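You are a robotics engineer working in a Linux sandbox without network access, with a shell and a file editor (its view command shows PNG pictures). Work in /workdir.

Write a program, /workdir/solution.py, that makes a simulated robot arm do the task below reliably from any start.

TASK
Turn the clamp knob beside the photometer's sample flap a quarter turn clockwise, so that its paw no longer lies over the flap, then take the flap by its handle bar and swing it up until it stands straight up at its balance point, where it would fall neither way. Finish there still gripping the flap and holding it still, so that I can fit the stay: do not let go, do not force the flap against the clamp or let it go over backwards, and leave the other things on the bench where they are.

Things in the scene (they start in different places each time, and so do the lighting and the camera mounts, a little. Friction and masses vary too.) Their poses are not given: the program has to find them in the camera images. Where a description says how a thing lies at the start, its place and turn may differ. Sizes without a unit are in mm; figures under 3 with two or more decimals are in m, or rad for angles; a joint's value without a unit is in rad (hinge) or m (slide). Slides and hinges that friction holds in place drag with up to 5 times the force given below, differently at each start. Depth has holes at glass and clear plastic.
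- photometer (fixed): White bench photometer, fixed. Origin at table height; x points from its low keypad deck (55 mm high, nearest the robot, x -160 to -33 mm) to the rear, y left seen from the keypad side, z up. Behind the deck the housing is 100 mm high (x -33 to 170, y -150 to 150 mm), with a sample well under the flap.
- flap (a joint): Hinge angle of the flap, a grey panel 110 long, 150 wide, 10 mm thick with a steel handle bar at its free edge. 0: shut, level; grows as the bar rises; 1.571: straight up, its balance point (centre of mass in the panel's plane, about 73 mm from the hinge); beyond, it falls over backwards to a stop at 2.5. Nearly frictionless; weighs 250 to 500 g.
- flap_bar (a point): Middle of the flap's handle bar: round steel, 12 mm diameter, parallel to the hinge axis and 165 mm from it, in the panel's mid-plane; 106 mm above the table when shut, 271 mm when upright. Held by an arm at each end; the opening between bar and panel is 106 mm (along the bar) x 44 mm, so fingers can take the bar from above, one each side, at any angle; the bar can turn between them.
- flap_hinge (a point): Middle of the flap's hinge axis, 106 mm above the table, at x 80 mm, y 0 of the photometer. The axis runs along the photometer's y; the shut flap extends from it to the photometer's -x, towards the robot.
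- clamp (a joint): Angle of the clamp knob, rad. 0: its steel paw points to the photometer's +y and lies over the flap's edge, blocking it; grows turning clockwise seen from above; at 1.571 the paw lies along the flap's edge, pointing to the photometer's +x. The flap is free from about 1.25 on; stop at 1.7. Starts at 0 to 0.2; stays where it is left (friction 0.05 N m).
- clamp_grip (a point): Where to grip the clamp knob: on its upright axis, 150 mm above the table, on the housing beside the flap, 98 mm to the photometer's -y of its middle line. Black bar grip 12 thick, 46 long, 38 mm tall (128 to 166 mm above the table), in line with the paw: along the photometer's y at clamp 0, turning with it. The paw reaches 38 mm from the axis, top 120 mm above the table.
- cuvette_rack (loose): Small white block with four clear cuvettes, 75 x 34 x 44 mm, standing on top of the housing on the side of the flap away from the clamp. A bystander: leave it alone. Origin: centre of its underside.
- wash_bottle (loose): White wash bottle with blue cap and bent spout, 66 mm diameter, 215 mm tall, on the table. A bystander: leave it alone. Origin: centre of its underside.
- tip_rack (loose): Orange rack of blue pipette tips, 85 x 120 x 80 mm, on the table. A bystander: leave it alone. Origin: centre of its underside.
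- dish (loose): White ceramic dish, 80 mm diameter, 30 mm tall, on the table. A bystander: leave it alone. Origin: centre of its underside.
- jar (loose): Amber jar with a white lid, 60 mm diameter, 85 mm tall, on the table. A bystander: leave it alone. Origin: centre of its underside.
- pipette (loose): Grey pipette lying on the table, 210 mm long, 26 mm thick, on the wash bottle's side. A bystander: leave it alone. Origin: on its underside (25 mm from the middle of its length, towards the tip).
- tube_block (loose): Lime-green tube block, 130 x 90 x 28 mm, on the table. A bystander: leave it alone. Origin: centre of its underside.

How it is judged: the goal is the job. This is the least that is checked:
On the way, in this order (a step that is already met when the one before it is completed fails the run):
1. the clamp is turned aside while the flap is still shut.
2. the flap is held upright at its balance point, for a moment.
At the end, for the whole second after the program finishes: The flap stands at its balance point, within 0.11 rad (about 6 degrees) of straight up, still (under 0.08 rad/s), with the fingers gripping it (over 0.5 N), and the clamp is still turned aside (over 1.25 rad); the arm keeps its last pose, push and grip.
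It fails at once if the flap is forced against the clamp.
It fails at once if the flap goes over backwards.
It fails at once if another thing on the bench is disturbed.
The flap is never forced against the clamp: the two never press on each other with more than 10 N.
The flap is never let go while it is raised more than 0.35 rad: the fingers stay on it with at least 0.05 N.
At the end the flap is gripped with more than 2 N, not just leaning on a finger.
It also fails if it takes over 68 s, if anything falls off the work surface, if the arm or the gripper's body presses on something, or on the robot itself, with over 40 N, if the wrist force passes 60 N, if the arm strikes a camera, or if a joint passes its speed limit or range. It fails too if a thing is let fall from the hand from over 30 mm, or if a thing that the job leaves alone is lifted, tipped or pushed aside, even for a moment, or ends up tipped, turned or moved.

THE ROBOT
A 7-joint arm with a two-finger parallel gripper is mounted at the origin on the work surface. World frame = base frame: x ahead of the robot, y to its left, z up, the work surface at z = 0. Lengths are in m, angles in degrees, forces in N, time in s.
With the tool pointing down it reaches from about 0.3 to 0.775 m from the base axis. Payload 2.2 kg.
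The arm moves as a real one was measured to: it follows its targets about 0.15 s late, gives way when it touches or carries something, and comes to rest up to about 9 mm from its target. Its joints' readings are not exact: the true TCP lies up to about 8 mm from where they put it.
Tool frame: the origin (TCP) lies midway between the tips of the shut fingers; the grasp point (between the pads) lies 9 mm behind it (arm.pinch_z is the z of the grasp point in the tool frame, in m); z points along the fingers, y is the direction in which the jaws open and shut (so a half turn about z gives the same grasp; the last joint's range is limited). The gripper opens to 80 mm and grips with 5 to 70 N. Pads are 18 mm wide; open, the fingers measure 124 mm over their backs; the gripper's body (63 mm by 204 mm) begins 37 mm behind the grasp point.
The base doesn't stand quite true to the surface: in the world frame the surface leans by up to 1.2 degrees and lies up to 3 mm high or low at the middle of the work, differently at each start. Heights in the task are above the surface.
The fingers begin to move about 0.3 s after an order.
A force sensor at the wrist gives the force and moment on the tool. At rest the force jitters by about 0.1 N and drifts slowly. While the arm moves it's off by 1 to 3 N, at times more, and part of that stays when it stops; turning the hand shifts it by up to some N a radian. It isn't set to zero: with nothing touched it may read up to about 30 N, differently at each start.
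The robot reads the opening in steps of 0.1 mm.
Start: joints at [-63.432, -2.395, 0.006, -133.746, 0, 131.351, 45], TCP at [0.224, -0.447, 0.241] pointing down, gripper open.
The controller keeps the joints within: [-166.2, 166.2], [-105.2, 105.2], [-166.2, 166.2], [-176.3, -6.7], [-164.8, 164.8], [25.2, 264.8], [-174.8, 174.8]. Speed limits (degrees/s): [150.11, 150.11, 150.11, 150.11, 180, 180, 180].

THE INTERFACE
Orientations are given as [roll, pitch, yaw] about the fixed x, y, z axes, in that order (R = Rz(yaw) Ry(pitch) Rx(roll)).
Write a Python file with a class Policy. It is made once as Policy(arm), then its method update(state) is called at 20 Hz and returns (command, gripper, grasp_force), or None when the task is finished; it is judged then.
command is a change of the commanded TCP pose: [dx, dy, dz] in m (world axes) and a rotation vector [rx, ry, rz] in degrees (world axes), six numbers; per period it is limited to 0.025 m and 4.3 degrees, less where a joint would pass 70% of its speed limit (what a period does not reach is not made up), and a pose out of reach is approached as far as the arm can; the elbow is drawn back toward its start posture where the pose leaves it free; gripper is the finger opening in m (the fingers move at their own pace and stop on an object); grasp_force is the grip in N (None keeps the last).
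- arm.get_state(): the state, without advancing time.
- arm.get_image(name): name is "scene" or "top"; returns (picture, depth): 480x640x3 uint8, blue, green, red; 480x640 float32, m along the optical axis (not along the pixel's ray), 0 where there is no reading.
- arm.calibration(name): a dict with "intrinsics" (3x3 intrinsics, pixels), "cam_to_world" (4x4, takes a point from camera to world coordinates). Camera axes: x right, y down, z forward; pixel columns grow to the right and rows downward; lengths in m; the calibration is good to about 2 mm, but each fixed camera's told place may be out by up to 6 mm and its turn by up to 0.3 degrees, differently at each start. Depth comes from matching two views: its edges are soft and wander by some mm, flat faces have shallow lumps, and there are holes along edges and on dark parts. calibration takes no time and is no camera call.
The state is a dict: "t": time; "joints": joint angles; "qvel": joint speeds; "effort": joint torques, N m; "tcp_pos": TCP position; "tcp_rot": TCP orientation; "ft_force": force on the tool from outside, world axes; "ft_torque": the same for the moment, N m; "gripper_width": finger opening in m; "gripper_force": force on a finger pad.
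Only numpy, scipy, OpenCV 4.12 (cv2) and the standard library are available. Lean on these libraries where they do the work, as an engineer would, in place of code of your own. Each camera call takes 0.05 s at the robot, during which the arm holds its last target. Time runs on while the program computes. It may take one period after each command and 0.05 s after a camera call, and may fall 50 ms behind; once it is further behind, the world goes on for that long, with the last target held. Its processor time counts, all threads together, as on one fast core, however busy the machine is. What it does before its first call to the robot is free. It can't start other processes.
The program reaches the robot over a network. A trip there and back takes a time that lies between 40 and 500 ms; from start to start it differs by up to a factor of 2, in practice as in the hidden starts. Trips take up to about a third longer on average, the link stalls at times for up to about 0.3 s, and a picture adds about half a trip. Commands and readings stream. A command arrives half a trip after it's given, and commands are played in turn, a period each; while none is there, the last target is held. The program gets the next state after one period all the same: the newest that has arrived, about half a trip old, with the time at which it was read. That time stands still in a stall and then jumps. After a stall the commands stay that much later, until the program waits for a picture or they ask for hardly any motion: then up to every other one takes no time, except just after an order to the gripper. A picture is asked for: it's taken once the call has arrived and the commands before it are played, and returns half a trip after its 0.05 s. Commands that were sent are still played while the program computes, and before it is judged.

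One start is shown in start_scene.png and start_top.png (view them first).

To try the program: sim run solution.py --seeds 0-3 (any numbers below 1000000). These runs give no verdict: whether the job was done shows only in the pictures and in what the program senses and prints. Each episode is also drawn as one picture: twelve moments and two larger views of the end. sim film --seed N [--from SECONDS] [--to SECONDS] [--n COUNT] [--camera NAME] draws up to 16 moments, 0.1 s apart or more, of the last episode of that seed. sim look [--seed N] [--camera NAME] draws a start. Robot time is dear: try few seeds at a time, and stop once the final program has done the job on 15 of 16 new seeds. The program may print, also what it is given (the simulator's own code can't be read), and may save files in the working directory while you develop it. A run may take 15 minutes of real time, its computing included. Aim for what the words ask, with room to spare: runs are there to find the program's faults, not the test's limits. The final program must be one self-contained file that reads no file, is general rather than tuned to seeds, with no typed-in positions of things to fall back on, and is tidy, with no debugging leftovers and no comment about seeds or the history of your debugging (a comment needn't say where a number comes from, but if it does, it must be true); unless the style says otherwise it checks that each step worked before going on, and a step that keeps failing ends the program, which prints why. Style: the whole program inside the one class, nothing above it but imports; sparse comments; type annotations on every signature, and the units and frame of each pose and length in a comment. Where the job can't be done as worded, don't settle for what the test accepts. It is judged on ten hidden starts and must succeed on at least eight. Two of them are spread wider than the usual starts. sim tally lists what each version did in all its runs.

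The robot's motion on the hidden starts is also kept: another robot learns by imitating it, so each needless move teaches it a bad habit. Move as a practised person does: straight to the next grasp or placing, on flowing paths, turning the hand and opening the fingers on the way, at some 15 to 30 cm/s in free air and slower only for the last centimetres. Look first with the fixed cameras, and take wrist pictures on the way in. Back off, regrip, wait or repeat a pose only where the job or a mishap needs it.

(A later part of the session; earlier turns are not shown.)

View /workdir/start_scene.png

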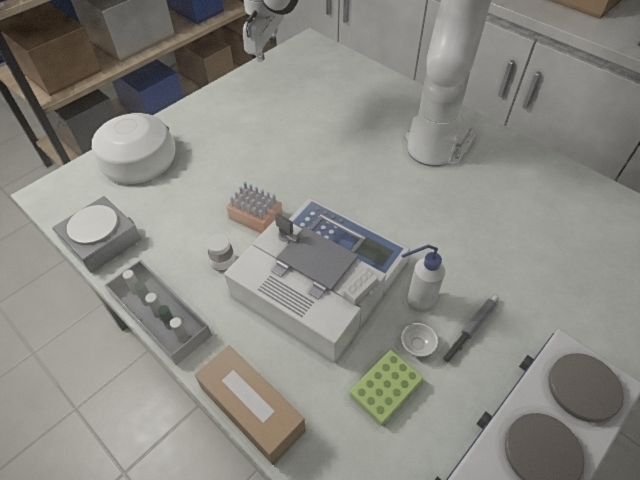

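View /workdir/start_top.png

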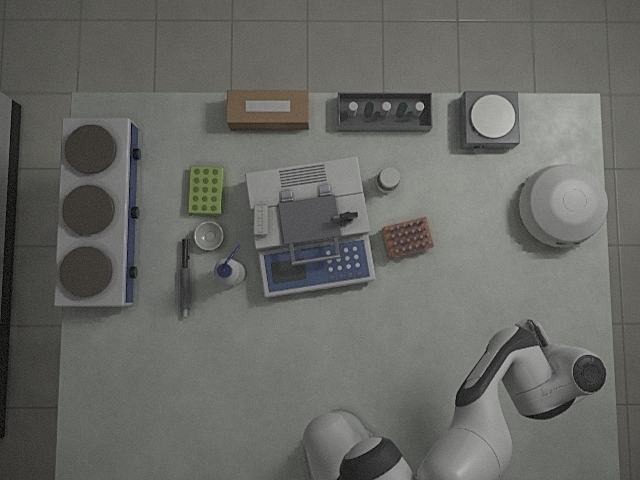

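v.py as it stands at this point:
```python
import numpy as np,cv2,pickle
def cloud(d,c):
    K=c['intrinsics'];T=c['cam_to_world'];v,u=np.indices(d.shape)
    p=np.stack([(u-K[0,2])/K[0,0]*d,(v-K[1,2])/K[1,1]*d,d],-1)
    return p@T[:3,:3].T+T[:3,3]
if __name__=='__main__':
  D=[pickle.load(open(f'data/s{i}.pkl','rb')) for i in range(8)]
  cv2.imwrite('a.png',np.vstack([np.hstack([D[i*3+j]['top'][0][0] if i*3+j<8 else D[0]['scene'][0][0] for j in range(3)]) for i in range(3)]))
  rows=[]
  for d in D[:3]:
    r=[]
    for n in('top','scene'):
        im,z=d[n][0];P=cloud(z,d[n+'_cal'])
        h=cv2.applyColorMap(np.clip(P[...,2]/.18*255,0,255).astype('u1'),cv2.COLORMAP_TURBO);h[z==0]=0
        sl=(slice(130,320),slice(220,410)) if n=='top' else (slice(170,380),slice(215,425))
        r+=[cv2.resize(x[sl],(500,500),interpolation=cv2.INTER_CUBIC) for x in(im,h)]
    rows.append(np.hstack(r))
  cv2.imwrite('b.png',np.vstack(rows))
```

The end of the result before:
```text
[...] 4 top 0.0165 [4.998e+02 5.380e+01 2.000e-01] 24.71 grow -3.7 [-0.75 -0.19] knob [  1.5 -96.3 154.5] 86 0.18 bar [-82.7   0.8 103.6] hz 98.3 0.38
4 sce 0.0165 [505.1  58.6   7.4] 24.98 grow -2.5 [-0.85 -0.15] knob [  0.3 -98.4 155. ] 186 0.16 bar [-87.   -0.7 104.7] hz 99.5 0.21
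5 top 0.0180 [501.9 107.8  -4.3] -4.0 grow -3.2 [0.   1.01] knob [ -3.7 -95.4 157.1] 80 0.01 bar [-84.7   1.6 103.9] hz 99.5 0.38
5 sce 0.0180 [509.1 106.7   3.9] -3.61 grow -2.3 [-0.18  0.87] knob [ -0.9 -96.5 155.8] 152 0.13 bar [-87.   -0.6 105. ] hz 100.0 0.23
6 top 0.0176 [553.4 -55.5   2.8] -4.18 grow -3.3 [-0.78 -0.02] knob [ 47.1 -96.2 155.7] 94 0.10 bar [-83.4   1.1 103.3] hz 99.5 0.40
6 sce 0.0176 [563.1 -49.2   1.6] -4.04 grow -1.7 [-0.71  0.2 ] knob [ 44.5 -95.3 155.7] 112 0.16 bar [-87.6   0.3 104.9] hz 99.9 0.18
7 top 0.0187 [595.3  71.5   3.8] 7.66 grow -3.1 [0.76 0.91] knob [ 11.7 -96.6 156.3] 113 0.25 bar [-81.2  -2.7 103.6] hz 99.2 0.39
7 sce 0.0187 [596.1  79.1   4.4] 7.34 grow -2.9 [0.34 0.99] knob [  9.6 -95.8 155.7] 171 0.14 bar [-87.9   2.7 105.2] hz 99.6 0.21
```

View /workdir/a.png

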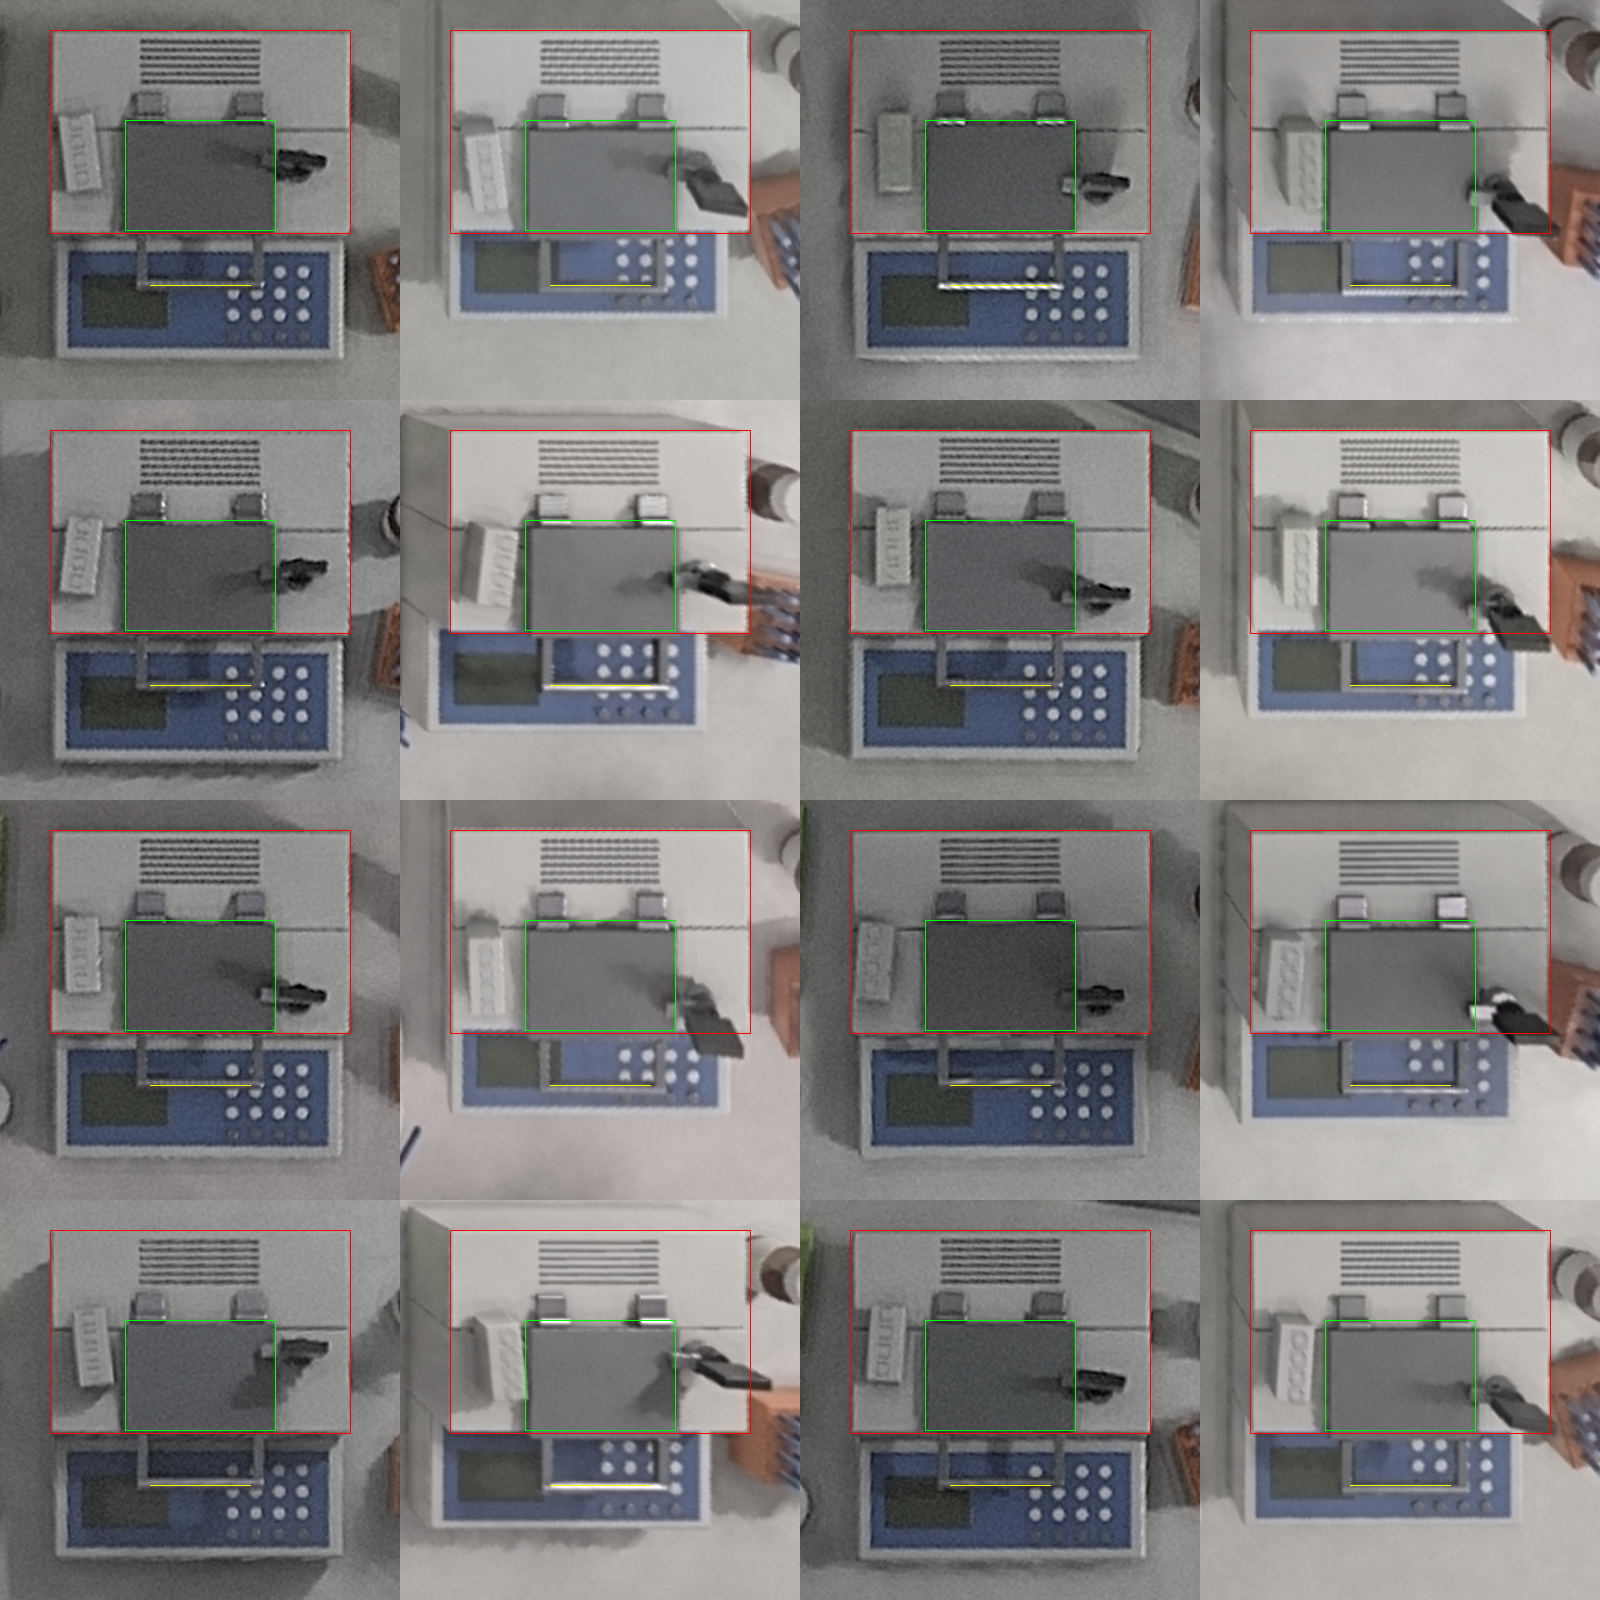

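```bash
cd /workdir; cat > solution.py <<'E'
from collections.abc import Iterator

import cv2
import numpy as np
from scipy.interpolate import BSpline
from scipy.ndimage import convolve1d
from scipy.optimize import least_squares
from scipy.spatial.transform import Rotation


class Policy:
    """Turns the photometer's clamp aside, then swings its flap upright and holds it there.

    Lengths are in m, angles in rad, forces in N and times in s. "Local" is the photometer's frame.
    A pose is [x, y, z, yaw]: the TCP in the local frame, the tool pointing along local -z.
    """

    PERIOD = 0.05

    # The photometer, m, local frame. A box is (x min, x max, half width, height).
    HOUSING = (-0.033, 0.170, 0.150, 0.100)
    DECK = (-0.160, 0.170, 0.150, 0.055)
    HINGE = np.array([0.080, 0.0, 0.106])
    BAR_RADIUS = 0.165
    KNOB_Y = -0.098
    KNOB_Z = 0.150

    # Finger openings, m. Knob and bar are equally thick.
    THICKNESS = 0.012
    KNOB_OPENING = 0.052
    BAR_OPENING = 0.040

    class Failure(Exception):
        """A step did not work."""

    def __init__(self, arm: object) -> None:
        self.arm = arm
        self.state: dict = {}
        self.opening = 0.080
        self.grip = 20.0
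        self.phase = ''
        self.job = self._run()

    def update(self, state: dict) -> tuple | None:
        self.state = state
        try:
            return next(self.job, None)
        except self.Failure as failure:
            print(f"Stopped: {failure}")
            return None

    def _run(self) -> Iterator[tuple]:
        knob_x = self._survey()
        self.target_pos = np.array(self.state["tcp_pos"])
        self.target_rot = Rotation.from_euler("xyz", self.state["tcp_rot"], degrees=True)
        self.pose = self._measured()
        self.shift = np.zeros(3)
        pz = self.arm.pinch_z
        g = np.array([knob_x, self.KNOB_Y, self.KNOB_Z + pz, np.pi / 2 - 0.1])
        s = self.pose
        self.opening = self.KNOB_OPENING
        self.phase = 'approach'
        mid = s + (g - s) * [0.7, 0.7, 0, 0.6]; mid[2] = 0.255
        over = g + [0, 0, 0.11, -0.3]
        for p in self._timed(self._curve([s, mid, over, g + [0, 0, .05, 0], g]), 0.28, 0.07):
            yield self._command(p)
        self.phase = 'settle'
        for _ in range(16): yield self._command(g)
        self.phase = 'close'
        self.opening, self.grip = 0, 30
        for _ in range(26): yield self._command(g)
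        self.phase = 'turn'
        e = g * [1, 1, 1, 0]
        for p in self._timed(np.linspace(g, e, 50), .1, .1): yield self._command(p)
        self.phase = 'settle'
        for _ in range(12): yield self._command(e)
        self.phase = 'open'
        self.opening = self.BAR_OPENING
        for _ in range(16): yield self._command(e)
        b = np.r_[self.HINGE + [-self.BAR_RADIUS, 0, pz - 0.004], np.pi / 2]
        self.phase = 'tobar'
        for p in self._timed(self._curve([e, e + [0, 0, .04, 0], e + [-.01, .01, .065, .2], b + [0, 0, .1, -.2], b + [0, 0, .04, 0], b]), 0.25, 0.07):
            yield self._command(p)
        self.phase = 'settle'
        for _ in range(16): yield self._command(b)
        self.phase = 'close'
        self.opening, self.grip = 0, 20
        for _ in range(22): yield self._command(b)
        self.phase = 'swing'
        a = np.linspace(0, np.pi / 2, 100)
        for p in self._timed(b + self.BAR_RADIUS * np.c_[1 - np.cos(a), 0 * a, np.sin(a), 0 * a], .14, .06):
            yield self._command(p)
        self.phase = 'settle'
        for _ in range(20): yield self._command(p)
        print('flap', self._flap_angle())

    def _command(self, pose: np.ndarray) -> tuple:
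        self.pose = pose
        pos = self.origin + self.axes @ (pose[:3] + self.shift)
        rot = Rotation.from_matrix(self.axes) * Rotation.from_euler("xz", [np.pi, pose[3]])
        change = np.r_[pos - self.target_pos, (rot * self.target_rot.inv()).as_rotvec(degrees=True)]
        self.target_pos, self.target_rot = pos, rot
        return change, self.opening, self.grip

    def _measured(self) -> np.ndarray:
        tool = self.axes.T @ Rotation.from_euler("xyz", self.state["tcp_rot"], degrees=True).as_matrix()
        return np.r_[(self.state["tcp_pos"] - self.origin) @ self.axes, np.arctan2(tool[1, 0], tool[0, 0])]

    @staticmethod
    def _curve(controls: list[np.ndarray]) -> np.ndarray:
        """Dense poses along the cubic B-spline with these control poses."""
        knots = np.r_[0, 0, 0, np.linspace(0, 1, len(controls) - 2), 1, 1, 1]
        return BSpline(knots, np.array(controls), 3)(np.linspace(0, 1, 200))

    def _timed(self, path: np.ndarray, speed: float, end_speed: float) -> np.ndarray:
        """One pose per period along a dense path, easing in and out. Speeds in m/s."""
        steps = np.diff(path, axis=0)
        lengths = np.linalg.norm(steps[:, :3], axis=1)
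        to_go = np.cumsum(lengths[::-1])[::-1]
        speeds = np.interp(to_go, [0.02, 0.07], [end_speed, speed])
        times = np.r_[0, np.cumsum(np.maximum(lengths / speeds, abs(steps[:, 3]) / 1.4))]
        ease = np.hanning(10)[1:-1]
        clock = np.pad(np.linspace(0, times[-1], int(times[-1] / self.PERIOD) + 2), 4, "edge")
        clock = convolve1d(clock, ease / ease.sum(), mode="nearest")[1:-1]
        return np.column_stack([np.interp(clock, times, column) for column in path.T])

    # Vision

    def _survey(self) -> float:
        """Sets the local frame from both cameras; returns the knob's local x, m."""
        self.frames = {}
        guess, knob_xs = None, []
        for camera, (cloud, eye) in {name: self._cloud(name) for name in ("top", "scene")}.items():
            axes, origin = self._fit_table(cloud)
            points, eye = (cloud - origin) @ axes, (eye - origin) @ axes
            if guess is None:
                guess = self._find_photometer(points)
            guess = self._fit_outline(points, eye, guess)
            origin = origin + axes[:, :2] @ guess[:2]
            axes = axes @ Rotation.from_euler("z", guess[2]).as_matrix()
            self.frames[camera] = axes, origin
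            x, y, z = ((cloud - origin) @ axes).T
            on_knob = (abs(z - 0.16) < 0.02) & (abs(y - self.KNOB_Y) < 0.03) & (x > -0.04) & (x < 0.1)
            if on_knob.sum() >= 15:
                knob_xs.append(np.median(x[on_knob]))
        all_axes, origins = map(np.array, zip(*self.frames.values()))
        if np.linalg.norm(origins[0] - origins[1]) > 0.035:
            raise self.Failure("the two cameras disagree on where the photometer is")
        if not knob_xs:
            raise self.Failure("the clamp knob is not to be seen")
        self.axes = Rotation.from_matrix(all_axes).mean().as_matrix()
        # The table is known to lie near z = 0 about as well as the cameras can tell its height.
        self.origin = origins.mean(axis=0) * [1, 1, 0.5]
        return float(np.mean(knob_xs))

    def _cloud(self, camera: str) -> tuple[np.ndarray, np.ndarray]:
        """A camera's depth points over the bench, and its own place; m, world frame."""
        _, depth = self.arm.get_image(camera)
        calibration = self.arm.calibration(camera)
        to_world = np.asarray(calibration["cam_to_world"])
        rows, columns = np.nonzero(depth)
        z = depth[rows, columns]
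        unproject = to_world[:3, :3] @ np.linalg.inv(calibration["intrinsics"])
        cloud = np.c_[columns * z, rows * z, z] @ unproject.T + to_world[:3, 3]
        x, y, z = cloud.T
        return cloud[(x > 0.1) & (x < 1.0) & (abs(y) < 0.6) & (z > -0.04)], to_world[:3, 3]

    @staticmethod
    def _fit_table(cloud: np.ndarray) -> tuple[np.ndarray, np.ndarray]:
        """The table frame (the world frame laid onto the surface): axes and origin, m, world frame."""
        points = cloud[::10]
        design = np.c_[points[:, :2], np.ones(len(points))]
        plane = np.zeros(3)
        for band in (0.03, 0.015, 0.008, 0.006, 0.005):
            near = abs(design @ plane - points[:, 2]) < band
            plane = np.linalg.lstsq(design[near], points[near, 2], rcond=None)[0]
        lean, _ = Rotation.align_vectors([[-plane[0], -plane[1], 1]], [[0, 0, 1]])
        return lean.as_matrix(), np.array([0, 0, plane[2]])

    @staticmethod
    def _inside(xy: np.ndarray, place: np.ndarray, box: tuple) -> np.ndarray:
        """How far (m) points lie inside a box's outline, for a photometer at [x, y, yaw] in their frame."""
        cos, sin = np.cos(place[2]), np.sin(place[2])
        dx, dy = xy[..., 0] - place[0], xy[..., 1] - place[1]
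        x, y = cos * dx + sin * dy, cos * dy - sin * dx
        return np.minimum(np.minimum(x - box[0], box[1] - x), box[2] - abs(y))

    def _find_photometer(self, points: np.ndarray) -> np.ndarray:
        """The photometer's rough [x, y, yaw] from a height map; m, table frame."""
        cell, corner, shape, half = 0.01, np.array([0.05, -0.65]), (100, 130), 26
        index = np.ravel_multi_index(((points[:, :2] - corner) / cell).astype(int).T, shape, mode="clip")
        sums = np.bincount(index, np.clip(points[:, 2], 0, 0.15), np.prod(shape))
        counts = np.bincount(index, minlength=np.prod(shape))
        heights = np.float32(sums / np.maximum(counts, 1)).reshape(shape)
        grid = np.moveaxis(np.mgrid[-half:half + 1, -half:half + 1], 0, -1) * cell
        matches = []
        for yaw in np.radians(np.arange(-80, 81, 5)):
            deck, housing = (self._inside(grid, np.r_[0, 0, yaw], box) for box in (self.DECK, self.HOUSING))
            model = np.float32(np.where(housing > 0, self.HOUSING[3], self.DECK[3] * (deck > 0)))
            mask = np.float32(deck > -0.025)
            misfit, _, (column, row), _ = cv2.minMaxLoc(cv2.matchTemplate(heights, model, cv2.TM_SQDIFF, mask=mask))
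            matches.append((misfit / mask.sum(), row, column, yaw))
        misfit, row, column, yaw = min(matches)
        if misfit > 0.035 ** 2:
            raise self.Failure("the photometer is not to be seen")
        return np.r_[corner + (np.array([row, column]) + half + 0.5) * cell, yaw]

    def _fit_outline(self, points: np.ndarray, eye: np.ndarray, place: np.ndarray) -> np.ndarray:
        """Refines [x, y, yaw] by which camera rays end in the upper half of housing or deck; m, table frame."""
        points = points[self._inside(points, place, self.DECK) > -0.15]
        slopes = (points - eye)[:, :2] / (points - eye)[:, 2:]
        # Each box is fitted within a window that leaves out the step between the two.
        windows = {self.HOUSING: (0.0, 0.25, 0.25), self.DECK: (-0.25, -0.11, 0.25)}

        def misfit(trial: np.ndarray, edges: list, blur: float) -> np.ndarray:
            return np.concatenate([np.tanh(self._inside(rays, trial, box).max(axis=0) / blur) - sign
                                   for box, rays, sign in edges])

        for band in (0.024, 0.012):
            edges = []
            for box, window in windows.items():
                levels = np.linspace(box[3] / 2, box[3], 3)
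                rays = eye[:2] + slopes * (levels - eye[2])[:, None, None]
                near = abs(self._inside(rays, place, box).max(axis=0)) < band
                near &= self._inside(rays[0], place, window) > 0
                edges.append((box, rays[:, near], np.sign(points[near, 2] - levels[0])))
            place = least_squares(misfit, place, x_scale=[1, 1, 5], ftol=1e-4, args=(edges, band / 3)).x
        return place

    def _flap_angle(self) -> float:
        """The angle of the nearly upright flap as the scene camera sees it."""
        axes, origin = self.frames["scene"]
        x, y, z = ((self._cloud("scene")[0] - origin) @ axes - self.HINGE).T
        k = (abs(y) < .06) & (z > .03) & (z < .095) & (abs(x) < .04)
        print(k.sum(), np.polyfit(z[k], x[k], 1))
        return float(np.median(np.arctan2(z[k], .005 - x[k])))
E
cat > wrap.txt <<'E'

import pickle
_P=Policy
class Policy(_P):
    def __init__(s,arm):
        s.log=[];s.pics=[]
        class A:
            pinch_z=arm.pinch_z
            calibration=staticmethod(arm.calibration);get_state=staticmethod(arm.get_state)
            def get_image(_,n):
                r=arm.get_image(n);s.pics.append((n,r,arm.calibration(n)));return r
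        super().__init__(A())
    def update(s,st):
        r=super().update(st)
        if hasattr(s,'target_pos'):
            g=s.job;names=[]
            while g is not None and hasattr(g,'gi_code'):
                names.append(g.gi_code.co_name);g=g.gi_yieldfrom
            s.log.append(dict(st=st,ph=getattr(s,'phase','/'.join(names[1:])),meas=s._measured(),pose=s.pose.copy(),cmd=(s.target_pos-s.origin)@s.axes,op=s.opening,F=st['ft_force']@s.axes,M=st['ft_torque']@s.axes))
        if r is None:
            k='%.5f'%s.arm.calibration('top')['cam_to_world'][0][3]
            s.arm.get_image('scene')
            pickle.dump(dict(log=s.log,pics=s.pics,frames=s.frames,axes=s.axes,origin=s.origin),open('data/run%s.pkl'%k,'wb'));print('KEY',k)
        return r
E
cat > dev.sh <<'E'
cat solution.py wrap.txt $2 > dev.py; sim run dev.py --seeds $1 | tee out.txt
awk '/^seed/{s=$2;sub(":","",s)} /KEY/{system("mv data/run"$2".pkl data/r"s".pkl")}' out.txt
E
cat > off.py <<'E'
import pickle,numpy as np,time
from solution import Policy
for i in range(8):
    d=pickle.load(open(f'data/s{i}.pkl','rb'))
    class A:
        get_image=lambda s,n:d[n][0]
        calibration=lambda s,n:d[n+'_cal']
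    p=Policy(A());t=time.process_time();k=p._survey();t=time.process_time()-t
    print(i,'%.2fs'%t,round(k*1e3,1),(p.origin*1e3).round(1),end=' ')
    for n,(R,o) in p.frames.items():
        L=(p._cloud(n)[0]-o)@R
        kn=L[(L[:,2]>.14)&(L[:,2]<.18)&(abs(L[:,1]+.098)<.04)&(abs(L[:,0]-.03)<.08)]
        bar=L[(L[:,2]>.095)&(abs(L[:,1])<.04)&(abs(L[:,0]+.085)<.02)]
        print(n,np.degrees(np.arctan2(R[1,0],R[0,0])).round(2),(kn.mean(0)[:2]*1e3).round(1),(bar.mean(0)[0]*1e3).round(1),end=' ')
    print()
E
cat > pl.py <<'E'
import pickle,sys,numpy as np
np.set_printoptions(precision=1,suppress=True,linewidth=200,floatmode='fixed',sign=' ')
d=pickle.load(open(f'data/r{sys.argv[1]}.pkl','rb'));L=d['log']
f=lambda v,p=1:' '.join('%6.*f'%(p,x) for x in v)
for l in L[::int(sys.argv[2])]:
    print('%5.2f %-22s'%(l['st']['t'],l['ph'][-22:]),'m',f(l['meas']*[1e3,1e3,1e3,57.3]),'|m-c',f(np.r_[(l['meas'][:3]-l['cmd'])*1e3,(l['meas'][3]-l['pose'][3])*57.3]),'|F',f(l['F']-L[0]['F']),'|M',f(l['M']-L[0]['M'],2),'|w %.1f %.1f'%(l['st']['gripper_width']*1e3,l['st']['gripper_force']))
E
OMP_NUM_THREADS=1 python3 off.py; python3 -c "import matplotlib"
```

```text
0 0.14s 33.8 [546.6  77.    2.6] top 19.09 [  31.2 -101.3] -85.0 scene 18.86 [ 35.  -96.5] -86.8 
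1 0.11s 12.5 [553.9  -9.6  -0.9] top 10.82 [ 10.  -95.7] -84.2 scene 10.78 [ 14.1 -95.8] -87.5 
2 0.11s 24.7 [551.6 -37.2  -2.6] top -13.7 [  21.7 -100.8] -85.1 scene -14.04 [ 27.4 -95.2] -85.7 
3 0.11s 0.4 [584.5 -12.4  -1.8] top 22.54 [ -1.7 -96.5] -84.6 scene 22.21 [  0.9 -97.8] -84.4 
4 0.11s 2.2 [502.   55.8   1.8] top 24.72 [  0.8 -96.7] -83.4 scene 24.97 [  2.1 -97.9] -85.3 
5 0.12s -1.8 [ 5.053e+02  1.064e+02 -2.000e-01] top -3.99 [ -4.6 -95.1] -85.4 scene -3.48 [  0.  -95.2] -86.0 
6 0.10s 46.1 [558.2 -53.    1.1] top -4.08 [ 46.3 -96.2] -83.9 scene -4.0 [ 44.9 -94.7] -87.0 
7 0.11s 11.5 [595.5  74.3   2. ] top 7.62 [ 10.8 -96.2] -82.1 scene 7.34 [ 11.3 -94.3] -86.4 
Traceback (most recent call last):
  File "<string>", line 1, in <module>
    import matplotlib
ModuleNotFoundError: No module named 'matplotlib'
```

```bash
cd /workdir; bash dev.sh 0; python3 pl.py 0 3; ls pics
```

```text
seed 0: ran (17.71 s, 0.13 s of it while the program computed)
  peaks (forces smoothed over 0.04 s; joint_speed as a share of its limit): {'wrist_N': 13.79, 'joint_speed': 0.42}
  printed:
    757 [-0.05052206  0.00546987]
    flap 1.5345653956953926
    KEY 0.37011
seed 0 drawn, picture: /workdir/pics/film_9_0.png
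1 run
 0.00 approach               m -475.5 -386.8  244.5  -82.4 |m-c   -0.3   -0.2   -0.0   -0.1 |F    0.0    0.0    0.0 |M   0.00   0.00   0.00 |w 80.6 0.0
 0.54 approach               m -475.5 -386.8  244.5  -82.4 |m-c  -11.2   -6.4   -0.3   -3.1 |F   -0.1   -0.0   -0.0 |M  -0.00   0.01   0.01 |w 80.6 0.0
 0.69 approach               m -474.4 -386.6  244.5  -82.2 |m-c  -41.2  -23.8   -1.2  -11.7 |F   -1.7    0.3   -0.0 |M  -0.02   0.12  -0.02 |w 80.6 0.0
 0.84 approach               m -457.4 -381.6  242.1  -78.5 |m-c  -60.4  -39.3   -4.6  -18.1 |F   -2.6   -1.4    0.1 |M  -0.11   0.19  -0.03 |w 75.1 0.0
 0.99 approach               m -418.5 -365.7  239.2  -70.1 |m-c  -57.7  -43.9   -8.5  -19.9 |F   -0.3    0.5   -1.4 |M  -0.08  -0.02  -0.02 |w 60.7 0.0
 1.13 approach               m -380.6 -345.0  240.9  -60.7 |m-c  -56.0  -43.7   -7.7  -20.9 |F    0.9    1.2   -0.7 |M  -0.05  -0.04  -0.03 |w 52.5 0.0
 1.28 approach               m -345.5 -322.7  243.9  -50.6 |m-c  -57.2  -41.9   -5.5  -21.1 |F   -2.8    1.3    0.6 |M  -0.07   0.02  -0.04 |w 52.0 0.0
 1.43 approach               m -310.3 -300.8  245.4  -40.4 |m-c  -58.1  -40.6   -4.7  -21.3 |F   -1.3   -1.2   -0.8 |M  -0.09   0.03  -0.05 |w 52.0 0.0
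 1.59 approach               m -272.7 -277.0  245.5  -29.5 |m-c  -56.8  -37.3   -5.1  -20.9 |F   -1.7    1.9    0.5 |M  -0.11  -0.00  -0.07 |w 52.0 0.0
 1.74 approach               m -238.8 -253.6  246.9  -19.2 |m-c  -59.1  -34.4   -4.1  -21.1 |F   -1.1    0.4   -0.3 |M  -0.13  -0.01  -0.09 |w 52.0 0.0
 1.88 approach               m -206.9 -232.1  251.3   -9.3 |m-c  -63.5  -33.5    0.3  -21.9 |F   -1.8   -0.6   -0.6 |M  -0.12   0.02  -0.09 |w 52.0 0.0
 2.04 approach               m -170.2 -208.7  253.8    1.7 |m-c  -63.0  -30.6    3.3  -21.8 |F   -0.8   -0.3   -0.4 |M  -0.13   0.01  -0.11 |w 52.0 0.0
 2.18 approach               m -136.1 -188.5  253.4   11.7 |m-c  -65.1  -30.9    4.5  -23.2 |F   -4.1    0.2   -0.9 |M  -0.17   0.02  -0.12 |w 52.0 0.0
 2.33 approach               m  -99.5 -166.9  252.4   22.4 |m-c  -63.9  -29.4    7.0  -24.3 |F   -1.5    0.9    0.1 |M  -0.20   0.01  -0.14 |w 52.0 0.0
 2.49 approach               m  -62.0 -144.6  250.7   34.4 |m-c  -57.3  -24.6   13.2  -24.3 |F   -4.4   -0.6   -1.0 |M  -0.23  -0.01  -0.13 |w 52.0 0.0
 2.64 approach               m  -28.7 -124.8  246.4   46.1 |m-c  -47.8  -18.2   25.2  -24.5 |F   -2.4   -1.7   -0.1 |M  -0.22  -0.09  -0.15 |w 52.0 0.0
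 2.78 approach               m   -2.1 -109.5  236.9   57.3 |m-c  -34.1  -10.3   46.7  -23.3 |F   -0.3   -2.1   -1.8 |M  -0.22  -0.14  -0.15 |w 52.0 0.0
 2.94 approach               m   17.0  -97.3  215.4   69.6 |m-c  -16.9    0.9   46.6  -13.7 |F   -0.2   -1.3    0.6 |M  -0.21  -0.23  -0.14 |w 52.0 0.0
 3.08 approach               m   24.4  -92.2  185.4   77.4 |m-c   -9.7    5.8   28.5   -6.6 |F   -0.3   -0.5    0.3 |M  -0.21  -0.25  -0.14 |w 52.0 0.0
 3.23 approach               m   27.1  -94.1  161.5   81.0 |m-c   -7.0    3.9   14.6   -3.3 |F   -1.9   -3.6   -1.6 |M  -0.30  -0.23  -0.15 |w 52.0 0.0
 3.39 approach               m   28.3  -95.5  152.3   82.4 |m-c   -5.8    2.5   10.6   -1.9 |F   -3.0   -3.0   -0.0 |M  -0.30  -0.21  -0.16 |w 52.0 0.0
 3.54 settle                 m   29.1  -95.0  147.0   82.9 |m-c   -5.1    3.0    5.8   -1.4 |F   -2.2   -2.6   -1.0 |M  -0.26  -0.22  -0.16 |w 52.0 0.0
 3.68 settle                 m   29.3  -95.4  142.7   83.1 |m-c   -4.9    2.6    1.5   -1.1 |F   -2.4   -2.7   -0.5 |M  -0.26  -0.22  -0.16 |w 52.0 0.0
 3.84 settle                 m   29.4  -96.4  141.6   83.3 |m-c   -4.7    1.6    0.4   -0.9 |F   -2.2   -2.9   -0.2 |M  -0.26  -0.23  -0.15 |w 52.0 0.0
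 3.99 settle                 m   29.4  -97.0  141.1   83.5 |m-c   -4.7    1.0   -0.1   -0.8 |F   -2.4   -2.3    0.0 |M  -0.24  -0.22  -0.15 |w 52.0 0.0
 4.13 settle                 m   29.6  -97.5  140.8   83.6 |m-c   -4.6    0.5   -0.4   -0.6 |F   -2.5   -3.2   -0.1 |M  -0.23  -0.23  -0.15 |w 52.0 0.0
 4.29 settle                 m   29.8  -97.8  140.5   83.7 |m-c   -4.4    0.2   -0.7   -0.6 |F   -2.2   -2.5   -0.2 |M  -0.22  -0.24  -0.16 |w 52.0 0.0
 4.43 close                  m   29.9  -97.9  140.2   83.7 |m-c   -4.2    0.1   -1.0   -0.6 |F   -2.4   -2.5   -0.4 |M  -0.22  -0.24  -0.16 |w 52.0 0.0
 4.58 close                  m   30.1  -97.9  140.0   83.7 |m-c   -4.0    0.1   -1.2   -0.6 |F   -2.2   -2.7   -0.3 |M  -0.23  -0.24  -0.15 |w 52.0 0.0
 4.73 close                  m   30.3  -98.0  139.8   83.7 |m-c   -3.8    0.0   -1.4   -0.6 |F   -2.3   -2.8   -0.1 |M  -0.22  -0.23  -0.15 |w 50.9 0.0
 4.89 close                  m   30.4  -98.0  139.6   83.7 |m-c   -3.7    0.0   -1.6   -0.6 |F   -2.3   -2.7   -0.3 |M  -0.22  -0.23  -0.16 |w 37.0 0.0
 5.04 close                  m   30.6  -98.0  139.5   83.7 |m-c   -3.5   -0.0   -1.7   -0.6 |F    2.1   -3.5   -3.0 |M  -0.33  -1.39  -0.22 |w 22.2 3.8
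 5.19 close                  m   35.9  -98.8  139.7   83.6 |m-c    1.7   -0.8   -1.5   -0.7 |F   -4.0   -1.5    1.3 |M   0.10  -0.02  -0.32 |w 11.9 29.6
 5.33 close                  m   35.9  -98.7  139.6   83.5 |m-c    1.7   -0.7   -1.6   -0.8 |F   -3.9   -1.7    3.3 |M  -0.01   0.07  -0.26 |w 11.9 29.6
 5.49 close                  m   35.8  -98.7  139.7   83.5 |m-c    1.7   -0.7   -1.5   -0.8 |F   -3.5   -1.9    3.2 |M  -0.04  -0.02  -0.26 |w 11.9 29.6
 5.63 turn                   m   35.8  -98.7  139.7   83.5 |m-c    1.7   -0.7   -1.5   -0.7 |F   -3.3   -1.9    3.1 |M  -0.07  -0.08  -0.26 |w 11.9 29.6
 5.79 turn                   m   35.8  -98.8  139.7   83.4 |m-c    1.7   -0.8   -1.5    2.7 |F   -2.9   -2.2    3.1 |M  -0.09  -0.16  -0.26 |w 11.9 29.6
 5.93 turn                   m   35.8  -98.7  139.7   83.2 |m-c    1.6   -0.7   -1.5   12.4 |F   -2.2   -1.9    3.0 |M  -0.04  -0.24  -0.15 |w 11.9 29.5
 6.09 turn                   m   36.0  -98.8  139.7   80.1 |m-c    1.9   -0.8   -1.5   20.7 |F    0.2   -1.6    1.0 |M  -0.12  -0.82   0.12 |w 11.9 29.9
 6.24 turn                   m   36.8  -99.0  139.8   71.5 |m-c    2.7   -1.0   -1.4   23.7 |F    2.6   -3.9   -2.9 |M  -0.54  -1.74   0.12 |w 11.9 29.9
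 6.39 turn                   m   37.9  -99.5  139.9   60.9 |m-c    3.7   -1.5   -1.3   24.5 |F    5.4   -4.8   -5.5 |M  -0.72  -2.17   0.13 |w 11.9 29.9
 6.53 turn                   m   38.9 -100.2  139.9   50.3 |m-c    4.7   -2.2   -1.3   25.4 |F    4.9   -5.5   -5.4 |M  -0.83  -2.31   0.14 |w 11.9 29.9
 6.69 turn                   m   39.8 -101.3  140.0   38.2 |m-c    5.6   -3.3   -1.2   24.8 |F    9.2   -5.6   -5.1 |M  -0.98  -2.44   0.13 |w 11.9 29.9
 6.84 turn                   m   40.5 -102.4  140.0   26.7 |m-c    6.3   -4.4   -1.2   23.2 |F    8.1   -6.4   -5.1 |M  -1.12  -2.52   0.15 |w 11.9 29.9
 6.98 turn                   m   40.9 -103.6  140.1   16.0 |m-c    6.7   -5.6   -1.1   15.9 |F    8.2   -6.0   -5.6 |M  -1.30  -2.55   0.14 |w 11.9 29.9
 7.13 settle                 m   41.1 -104.6  140.2    7.1 |m-c    6.9   -6.6   -1.0    7.1 |F    7.6   -5.8   -4.7 |M  -1.38  -2.52   0.13 |w 11.9 29.9
 7.28 settle                 m   41.1 -105.0  140.1    3.1 |m-c    6.9   -7.0   -1.1    3.1 |F    8.5   -6.7   -6.3 |M  -1.42  -2.54   0.14 |w 11.9 29.9
 7.44 settle                 m   41.1 -105.1  140.2    1.9 |m-c    7.0   -7.1   -1.0    1.9 |F    7.9   -7.1   -6.3 |M  -1.57  -2.47   0.14 |w 11.9 29.9
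 7.58 settle                 m   41.1 -105.1  140.2    1.6 |m-c    7.0   -7.1   -1.0    1.6 |F    8.2   -7.7   -6.2 |M  -1.65  -2.44   0.15 |w 11.9 29.9
 7.73 open                   m   41.1 -105.1  140.2    1.5 |m-c    7.0   -7.1   -1.0    1.5 |F    8.1   -7.6   -6.1 |M  -1.68  -2.41   0.15 |w 11.9 29.9
 7.88 open                   m   41.1 -105.2  140.1    1.4 |m-c    7.0   -7.2   -1.1    1.4 |F    8.2   -7.5   -6.0 |M  -1.61  -2.45   0.15 |w 11.9 29.9
 8.04 open                   m   41.1 -105.2  140.2    1.3 |m-c    7.0   -7.2   -1.0    1.3 |F    8.3   -7.0   -6.2 |M  -1.53  -2.48   0.14 |w 11.9 29.9
 8.19 open                   m   39.2 -102.4  137.9    1.0 |m-c    5.1   -4.4   -3.3    1.0 |F   -2.6    0.3   -0.1 |M  -0.16   0.03  -0.12 |w 21.9 0.0
 8.34 open                   m   38.7 -100.1  136.7    0.8 |m-c    4.6   -2.1   -4.5    0.8 |F   -2.9   -0.3    0.6 |M  -0.16   0.00  -0.12 |w 36.5 0.0
 8.48 tobar                  m   38.6 -100.5  136.7    0.7 |m-c    4.5   -2.5   -4.9    0.7 |F   -2.8   -0.5    0.3 |M  -0.19   0.01  -0.11 |w 39.8 0.0
 8.63 tobar                  m   38.5 -100.7  136.6    0.6 |m-c    4.5   -2.8  -16.2    0.4 |F   -2.7   -0.7   -0.2 |M  -0.20   0.01  -0.12 |w 40.0 0.0
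 8.79 tobar                  m   38.9 -100.4  137.6    0.6 |m-c   10.2   -7.3  -46.2   -4.3 |F   -2.0   -0.5   -0.9 |M  -0.20   0.02  -0.11 |w 40.0 0.0
 8.93 tobar                  m   40.0  -99.5  150.1    0.7 |m-c   27.4  -20.2  -46.7  -16.3 |F   -4.3   -0.1   -1.3 |M  -0.23   0.02  -0.15 |w 40.0 0.0
 9.09 tobar                  m   36.8  -92.0  183.5    6.1 |m-c   42.3  -27.6  -15.7  -22.9 |F   -3.2   -2.1    2.5 |M  -0.26  -0.12  -0.15 |w 40.0 0.0
 9.24 tobar                  m   19.9  -76.7  198.5   16.3 |m-c   43.9  -27.3    0.4  -24.7 |F   -2.0   -0.6    0.3 |M  -0.26  -0.10  -0.14 |w 40.0 0.0
 9.39 tobar                  m   -3.4  -59.4  195.2   27.9 |m-c   38.9  -24.9    1.2  -25.1 |F   -4.9   -1.2    0.9 |M  -0.26  -0.07  -0.16 |w 40.0 0.0
 9.54 tobar                  m  -23.0  -43.7  191.6   39.8 |m-c   36.8  -23.3    5.7  -25.2 |F   -2.3   -1.7   -1.9 |M  -0.30  -0.16  -0.16 |w 40.0 0.0
 9.69 tobar                  m  -41.6  -28.7  186.8   51.8 |m-c   33.4  -20.6   17.0  -25.2 |F   -2.2   -2.6    0.2 |M  -0.29  -0.21  -0.16 |w 40.0 0.0
 9.84 tobar                  m  -60.3  -14.9  177.3   63.9 |m-c   23.1  -13.6   36.5  -22.4 |F   -2.7   -1.3    1.5 |M  -0.26  -0.22  -0.17 |w 40.0 0.0
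 9.98 tobar                  m  -76.5   -4.6  159.8   75.0 |m-c    8.2   -4.3   39.0  -13.9 |F   -4.1    0.0   -1.0 |M  -0.24  -0.24  -0.14 |w 40.0 0.0
10.13 tobar                  m  -89.2    1.1  136.6   83.1 |m-c   -4.2    1.1   27.7   -6.6 |F   -2.1   -1.9   -2.7 |M  -0.21  -0.19  -0.13 |w 40.0 0.0
10.29 tobar                  m  -90.7    1.3  118.5   86.7 |m-c   -5.7    1.3   19.5   -3.3 |F   -2.1   -3.3    0.1 |M  -0.25  -0.29  -0.15 |w 40.0 0.0
10.43 tobar                  m  -90.0    1.1  107.6   88.0 |m-c   -5.0    1.1   13.9   -2.0 |F   -1.6   -2.6   -0.2 |M  -0.25  -0.25  -0.15 |w 40.0 0.0
10.58 settle                 m  -89.8    1.1   99.1   88.5 |m-c   -4.8    1.1    5.9   -1.5 |F   -2.3   -3.0    0.3 |M  -0.24  -0.25  -0.15 |w 40.0 0.0
10.74 settle                 m  -89.7    1.2   94.5   88.6 |m-c   -4.7    1.2    1.3   -1.4 |F   -2.1   -3.2    0.0 |M  -0.25  -0.24  -0.15 |w 40.0 0.0
10.88 settle                 m  -89.4    1.2   94.3   88.7 |m-c   -4.4    1.2    1.1   -1.3 |F   -2.2   -2.8    0.5 |M  -0.24  -0.25  -0.15 |w 40.0 0.0
11.03 settle                 m  -89.2    1.5   94.4   88.7 |m-c   -4.2    1.5    1.2   -1.3 |F   -2.2   -2.9    0.1 |M  -0.24  -0.24  -0.15 |w 40.0 0.0
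11.19 settle                 m  -89.1    1.8   94.4   88.8 |m-c   -4.1    1.8    1.2   -1.2 |F   -2.4   -2.6   -0.2 |M  -0.24  -0.24  -0.15 |w 40.0 0.0
11.34 settle                 m  -89.1    1.9   94.4   88.8 |m-c   -4.1    1.9    1.2   -1.2 |F   -2.4   -2.7   -0.3 |M  -0.24  -0.23  -0.16 |w 40.0 0.0
11.49 close                  m  -89.2    1.8   94.4   88.8 |m-c   -4.2    1.8    1.2   -1.2 |F   -2.5   -2.7   -0.3 |M  -0.24  -0.23  -0.15 |w 40.0 0.0
11.64 close                  m  -89.2    1.7   94.3   88.8 |m-c   -4.2    1.7    1.1   -1.2 |F   -2.5   -2.8   -0.0 |M  -0.24  -0.24  -0.15 |w 40.0 0.0
11.79 close                  m  -89.2    1.7   94.3   88.8 |m-c   -4.2    1.7    1.1   -1.2 |F   -2.3   -2.8   -0.3 |M  -0.24  -0.23  -0.15 |w 38.4 0.0
11.94 close                  m  -89.2    1.6   94.3   88.9 |m-c   -4.2    1.6    1.1   -1.1 |F    3.2   -2.9   -4.0 |M  -0.16  -1.41  -0.11 |w 25.1 4.8
12.09 close                  m  -82.2    1.3   96.9   89.1 |m-c    2.8    1.3    3.7   -0.9 |F   -2.8   -4.2   -0.5 |M  -0.51   0.19   0.01 |w 11.8 20.0
12.23 close                  m  -82.5    1.3   95.8   89.3 |m-c    2.5    1.3    2.6   -0.7 |F    3.8   -2.8   -1.9 |M  -0.25  -1.45  -0.01 |w 11.8 19.9
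12.39 close                  m  -82.5    1.3   95.7   89.3 |m-c    2.5    1.3    2.5   -0.7 |F    3.5   -2.9   -1.8 |M  -0.31  -1.41  -0.01 |w 11.8 19.9
12.54 swing                  m  -82.5    1.3   95.7   89.4 |m-c    2.5    1.3    1.5   -0.6 |F    3.5   -2.9   -1.8 |M  -0.29  -1.41  -0.02 |w 11.8 19.9
12.69 swing                  m  -82.5    1.3   95.7   89.4 |m-c    2.1    1.3   -8.8   -0.6 |F    3.3   -2.8   -1.8 |M  -0.28  -1.37  -0.02 |w 11.8 19.8
12.84 swing                  m  -82.3    1.3   95.8   89.4 |m-c   -0.2    1.3  -28.1   -0.6 |F   -0.2   -2.0   -1.7 |M  -0.10  -0.64  -0.00 |w 11.8 19.8
12.98 swing                  m  -82.0    1.1   98.7   89.4 |m-c   -4.9    1.1  -45.0   -0.6 |F   -4.6   -1.9   -3.1 |M   0.14   0.32   0.00 |w 11.8 19.8
13.14 swing                  m  -80.7    1.1  115.9   89.5 |m-c  -11.1    1.1  -47.0   -0.5 |F   -7.0   -2.3   -2.7 |M   0.24   0.90   0.06 |w 11.6 20.0
13.28 swing                  m  -76.2    1.1  139.3   89.7 |m-c  -16.5    1.1  -41.6   -0.3 |F   -6.4   -1.2   -3.0 |M   0.18   0.74   0.04 |w 11.6 20.0
13.43 swing                  m  -68.6    1.0  162.0   89.9 |m-c  -20.8    1.0  -35.6   -0.1 |F   -6.2   -0.7   -0.2 |M   0.15   0.69   0.01 |w 11.6 20.0
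13.58 swing                  m  -59.8    1.0  180.1   90.1 |m-c  -26.0    1.0  -32.6    0.1 |F   -7.4   -1.7   -0.2 |M   0.13   1.04  -0.00 |w 11.6 20.0
13.73 swing                  m  -49.0    0.9  197.1   90.4 |m-c  -30.9    0.9  -28.7    0.4 |F   -8.6   -0.9    1.3 |M   0.15   1.21  -0.04 |w 11.6 20.0
13.89 swing                  m  -33.6    0.9  215.9   90.7 |m-c  -32.8    0.9  -21.1    0.7 |F   -2.5   -3.0   -3.5 |M  -0.15  -0.03  -0.09 |w 11.6 20.0
14.03 swing                  m  -19.4    0.8  229.2   90.8 |m-c  -36.9    0.8  -16.7    0.8 |F   -4.5   -2.1   -1.2 |M  -0.16   0.40  -0.09 |w 11.6 20.0
14.19 swing                  m   -2.7    0.7  241.6   90.8 |m-c  -36.6    0.7  -10.1    0.8 |F   -5.1   -3.0    0.0 |M  -0.23   0.60  -0.08 |w 11.6 20.0
14.34 swing                  m   14.5    0.6  251.3   90.7 |m-c  -32.7    0.6   -3.6    0.7 |F   -5.2   -3.2    2.8 |M  -0.28   0.72  -0.08 |w 11.6 20.0
14.48 swing                  m   29.4    0.6  257.8   90.7 |m-c  -28.4    0.6    1.1    0.7 |F   -5.7   -2.9    5.2 |M  -0.29   0.79  -0.07 |w 11.6 20.0
14.63 swing                  m   42.9    0.5  261.6   90.7 |m-c  -23.9    0.5    4.0    0.7 |F   -5.6   -3.9    6.2 |M  -0.32   0.74  -0.07 |w 11.6 20.0
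14.79 swing                  m   54.8    0.5  263.7   90.6 |m-c  -20.4    0.5    5.6    0.6 |F   -4.5   -3.5    6.5 |M  -0.31   0.53  -0.07 |w 11.6 20.0
14.94 swing                  m   64.3    0.4  264.7   90.6 |m-c  -15.3    0.4    6.5    0.6 |F   -4.7   -3.7    5.8 |M  -0.33   0.42  -0.08 |w 11.6 20.0
15.08 settle                 m   72.2    0.4  265.1   90.6 |m-c   -7.8    0.4    6.9    0.6 |F   -3.9   -2.7    6.6 |M  -0.33   0.32  -0.08 |w 11.6 20.0
15.23 settle                 m   77.2    0.4  265.1   90.6 |m-c   -2.8    0.4    6.9    0.6 |F   -3.0   -3.3    6.7 |M  -0.29   0.25  -0.08 |w 11.6 20.0
15.38 settle                 m   78.2    0.4  265.1   90.6 |m-c   -1.8    0.4    6.9    0.6 |F   -3.5   -3.4    6.4 |M  -0.26   0.25  -0.08 |w 11.6 20.0
15.53 settle                 m   78.1    0.4  265.1   90.6 |m-c   -1.9    0.4    6.9    0.6 |F   -3.6   -3.3    6.4 |M  -0.26   0.24  -0.09 |w 11.6 20.0
15.68 settle                 m   78.1    0.4  265.1   90.6 |m-c   -1.9    0.4    6.9    0.6 |F   -3.3   -3.3    6.4 |M  -0.26   0.24  -0.07 |w 11.6 20.0
15.83 settle                 m   78.1    0.4  265.2   90.6 |m-c   -1.9    0.4    7.0    0.6 |F   -3.4   -3.1    6.5 |M  -0.24   0.25  -0.08 |w 11.6 20.0
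15.99 settle                 m   78.1    0.4  265.2   90.6 |m-c   -1.9    0.4    7.0    0.6 |F   -3.5   -3.1    6.5 |M  -0.23   0.24  -0.08 |w 11.6 20.0
film_9_0.png
```

View /workdir/pics/film_9_0.png

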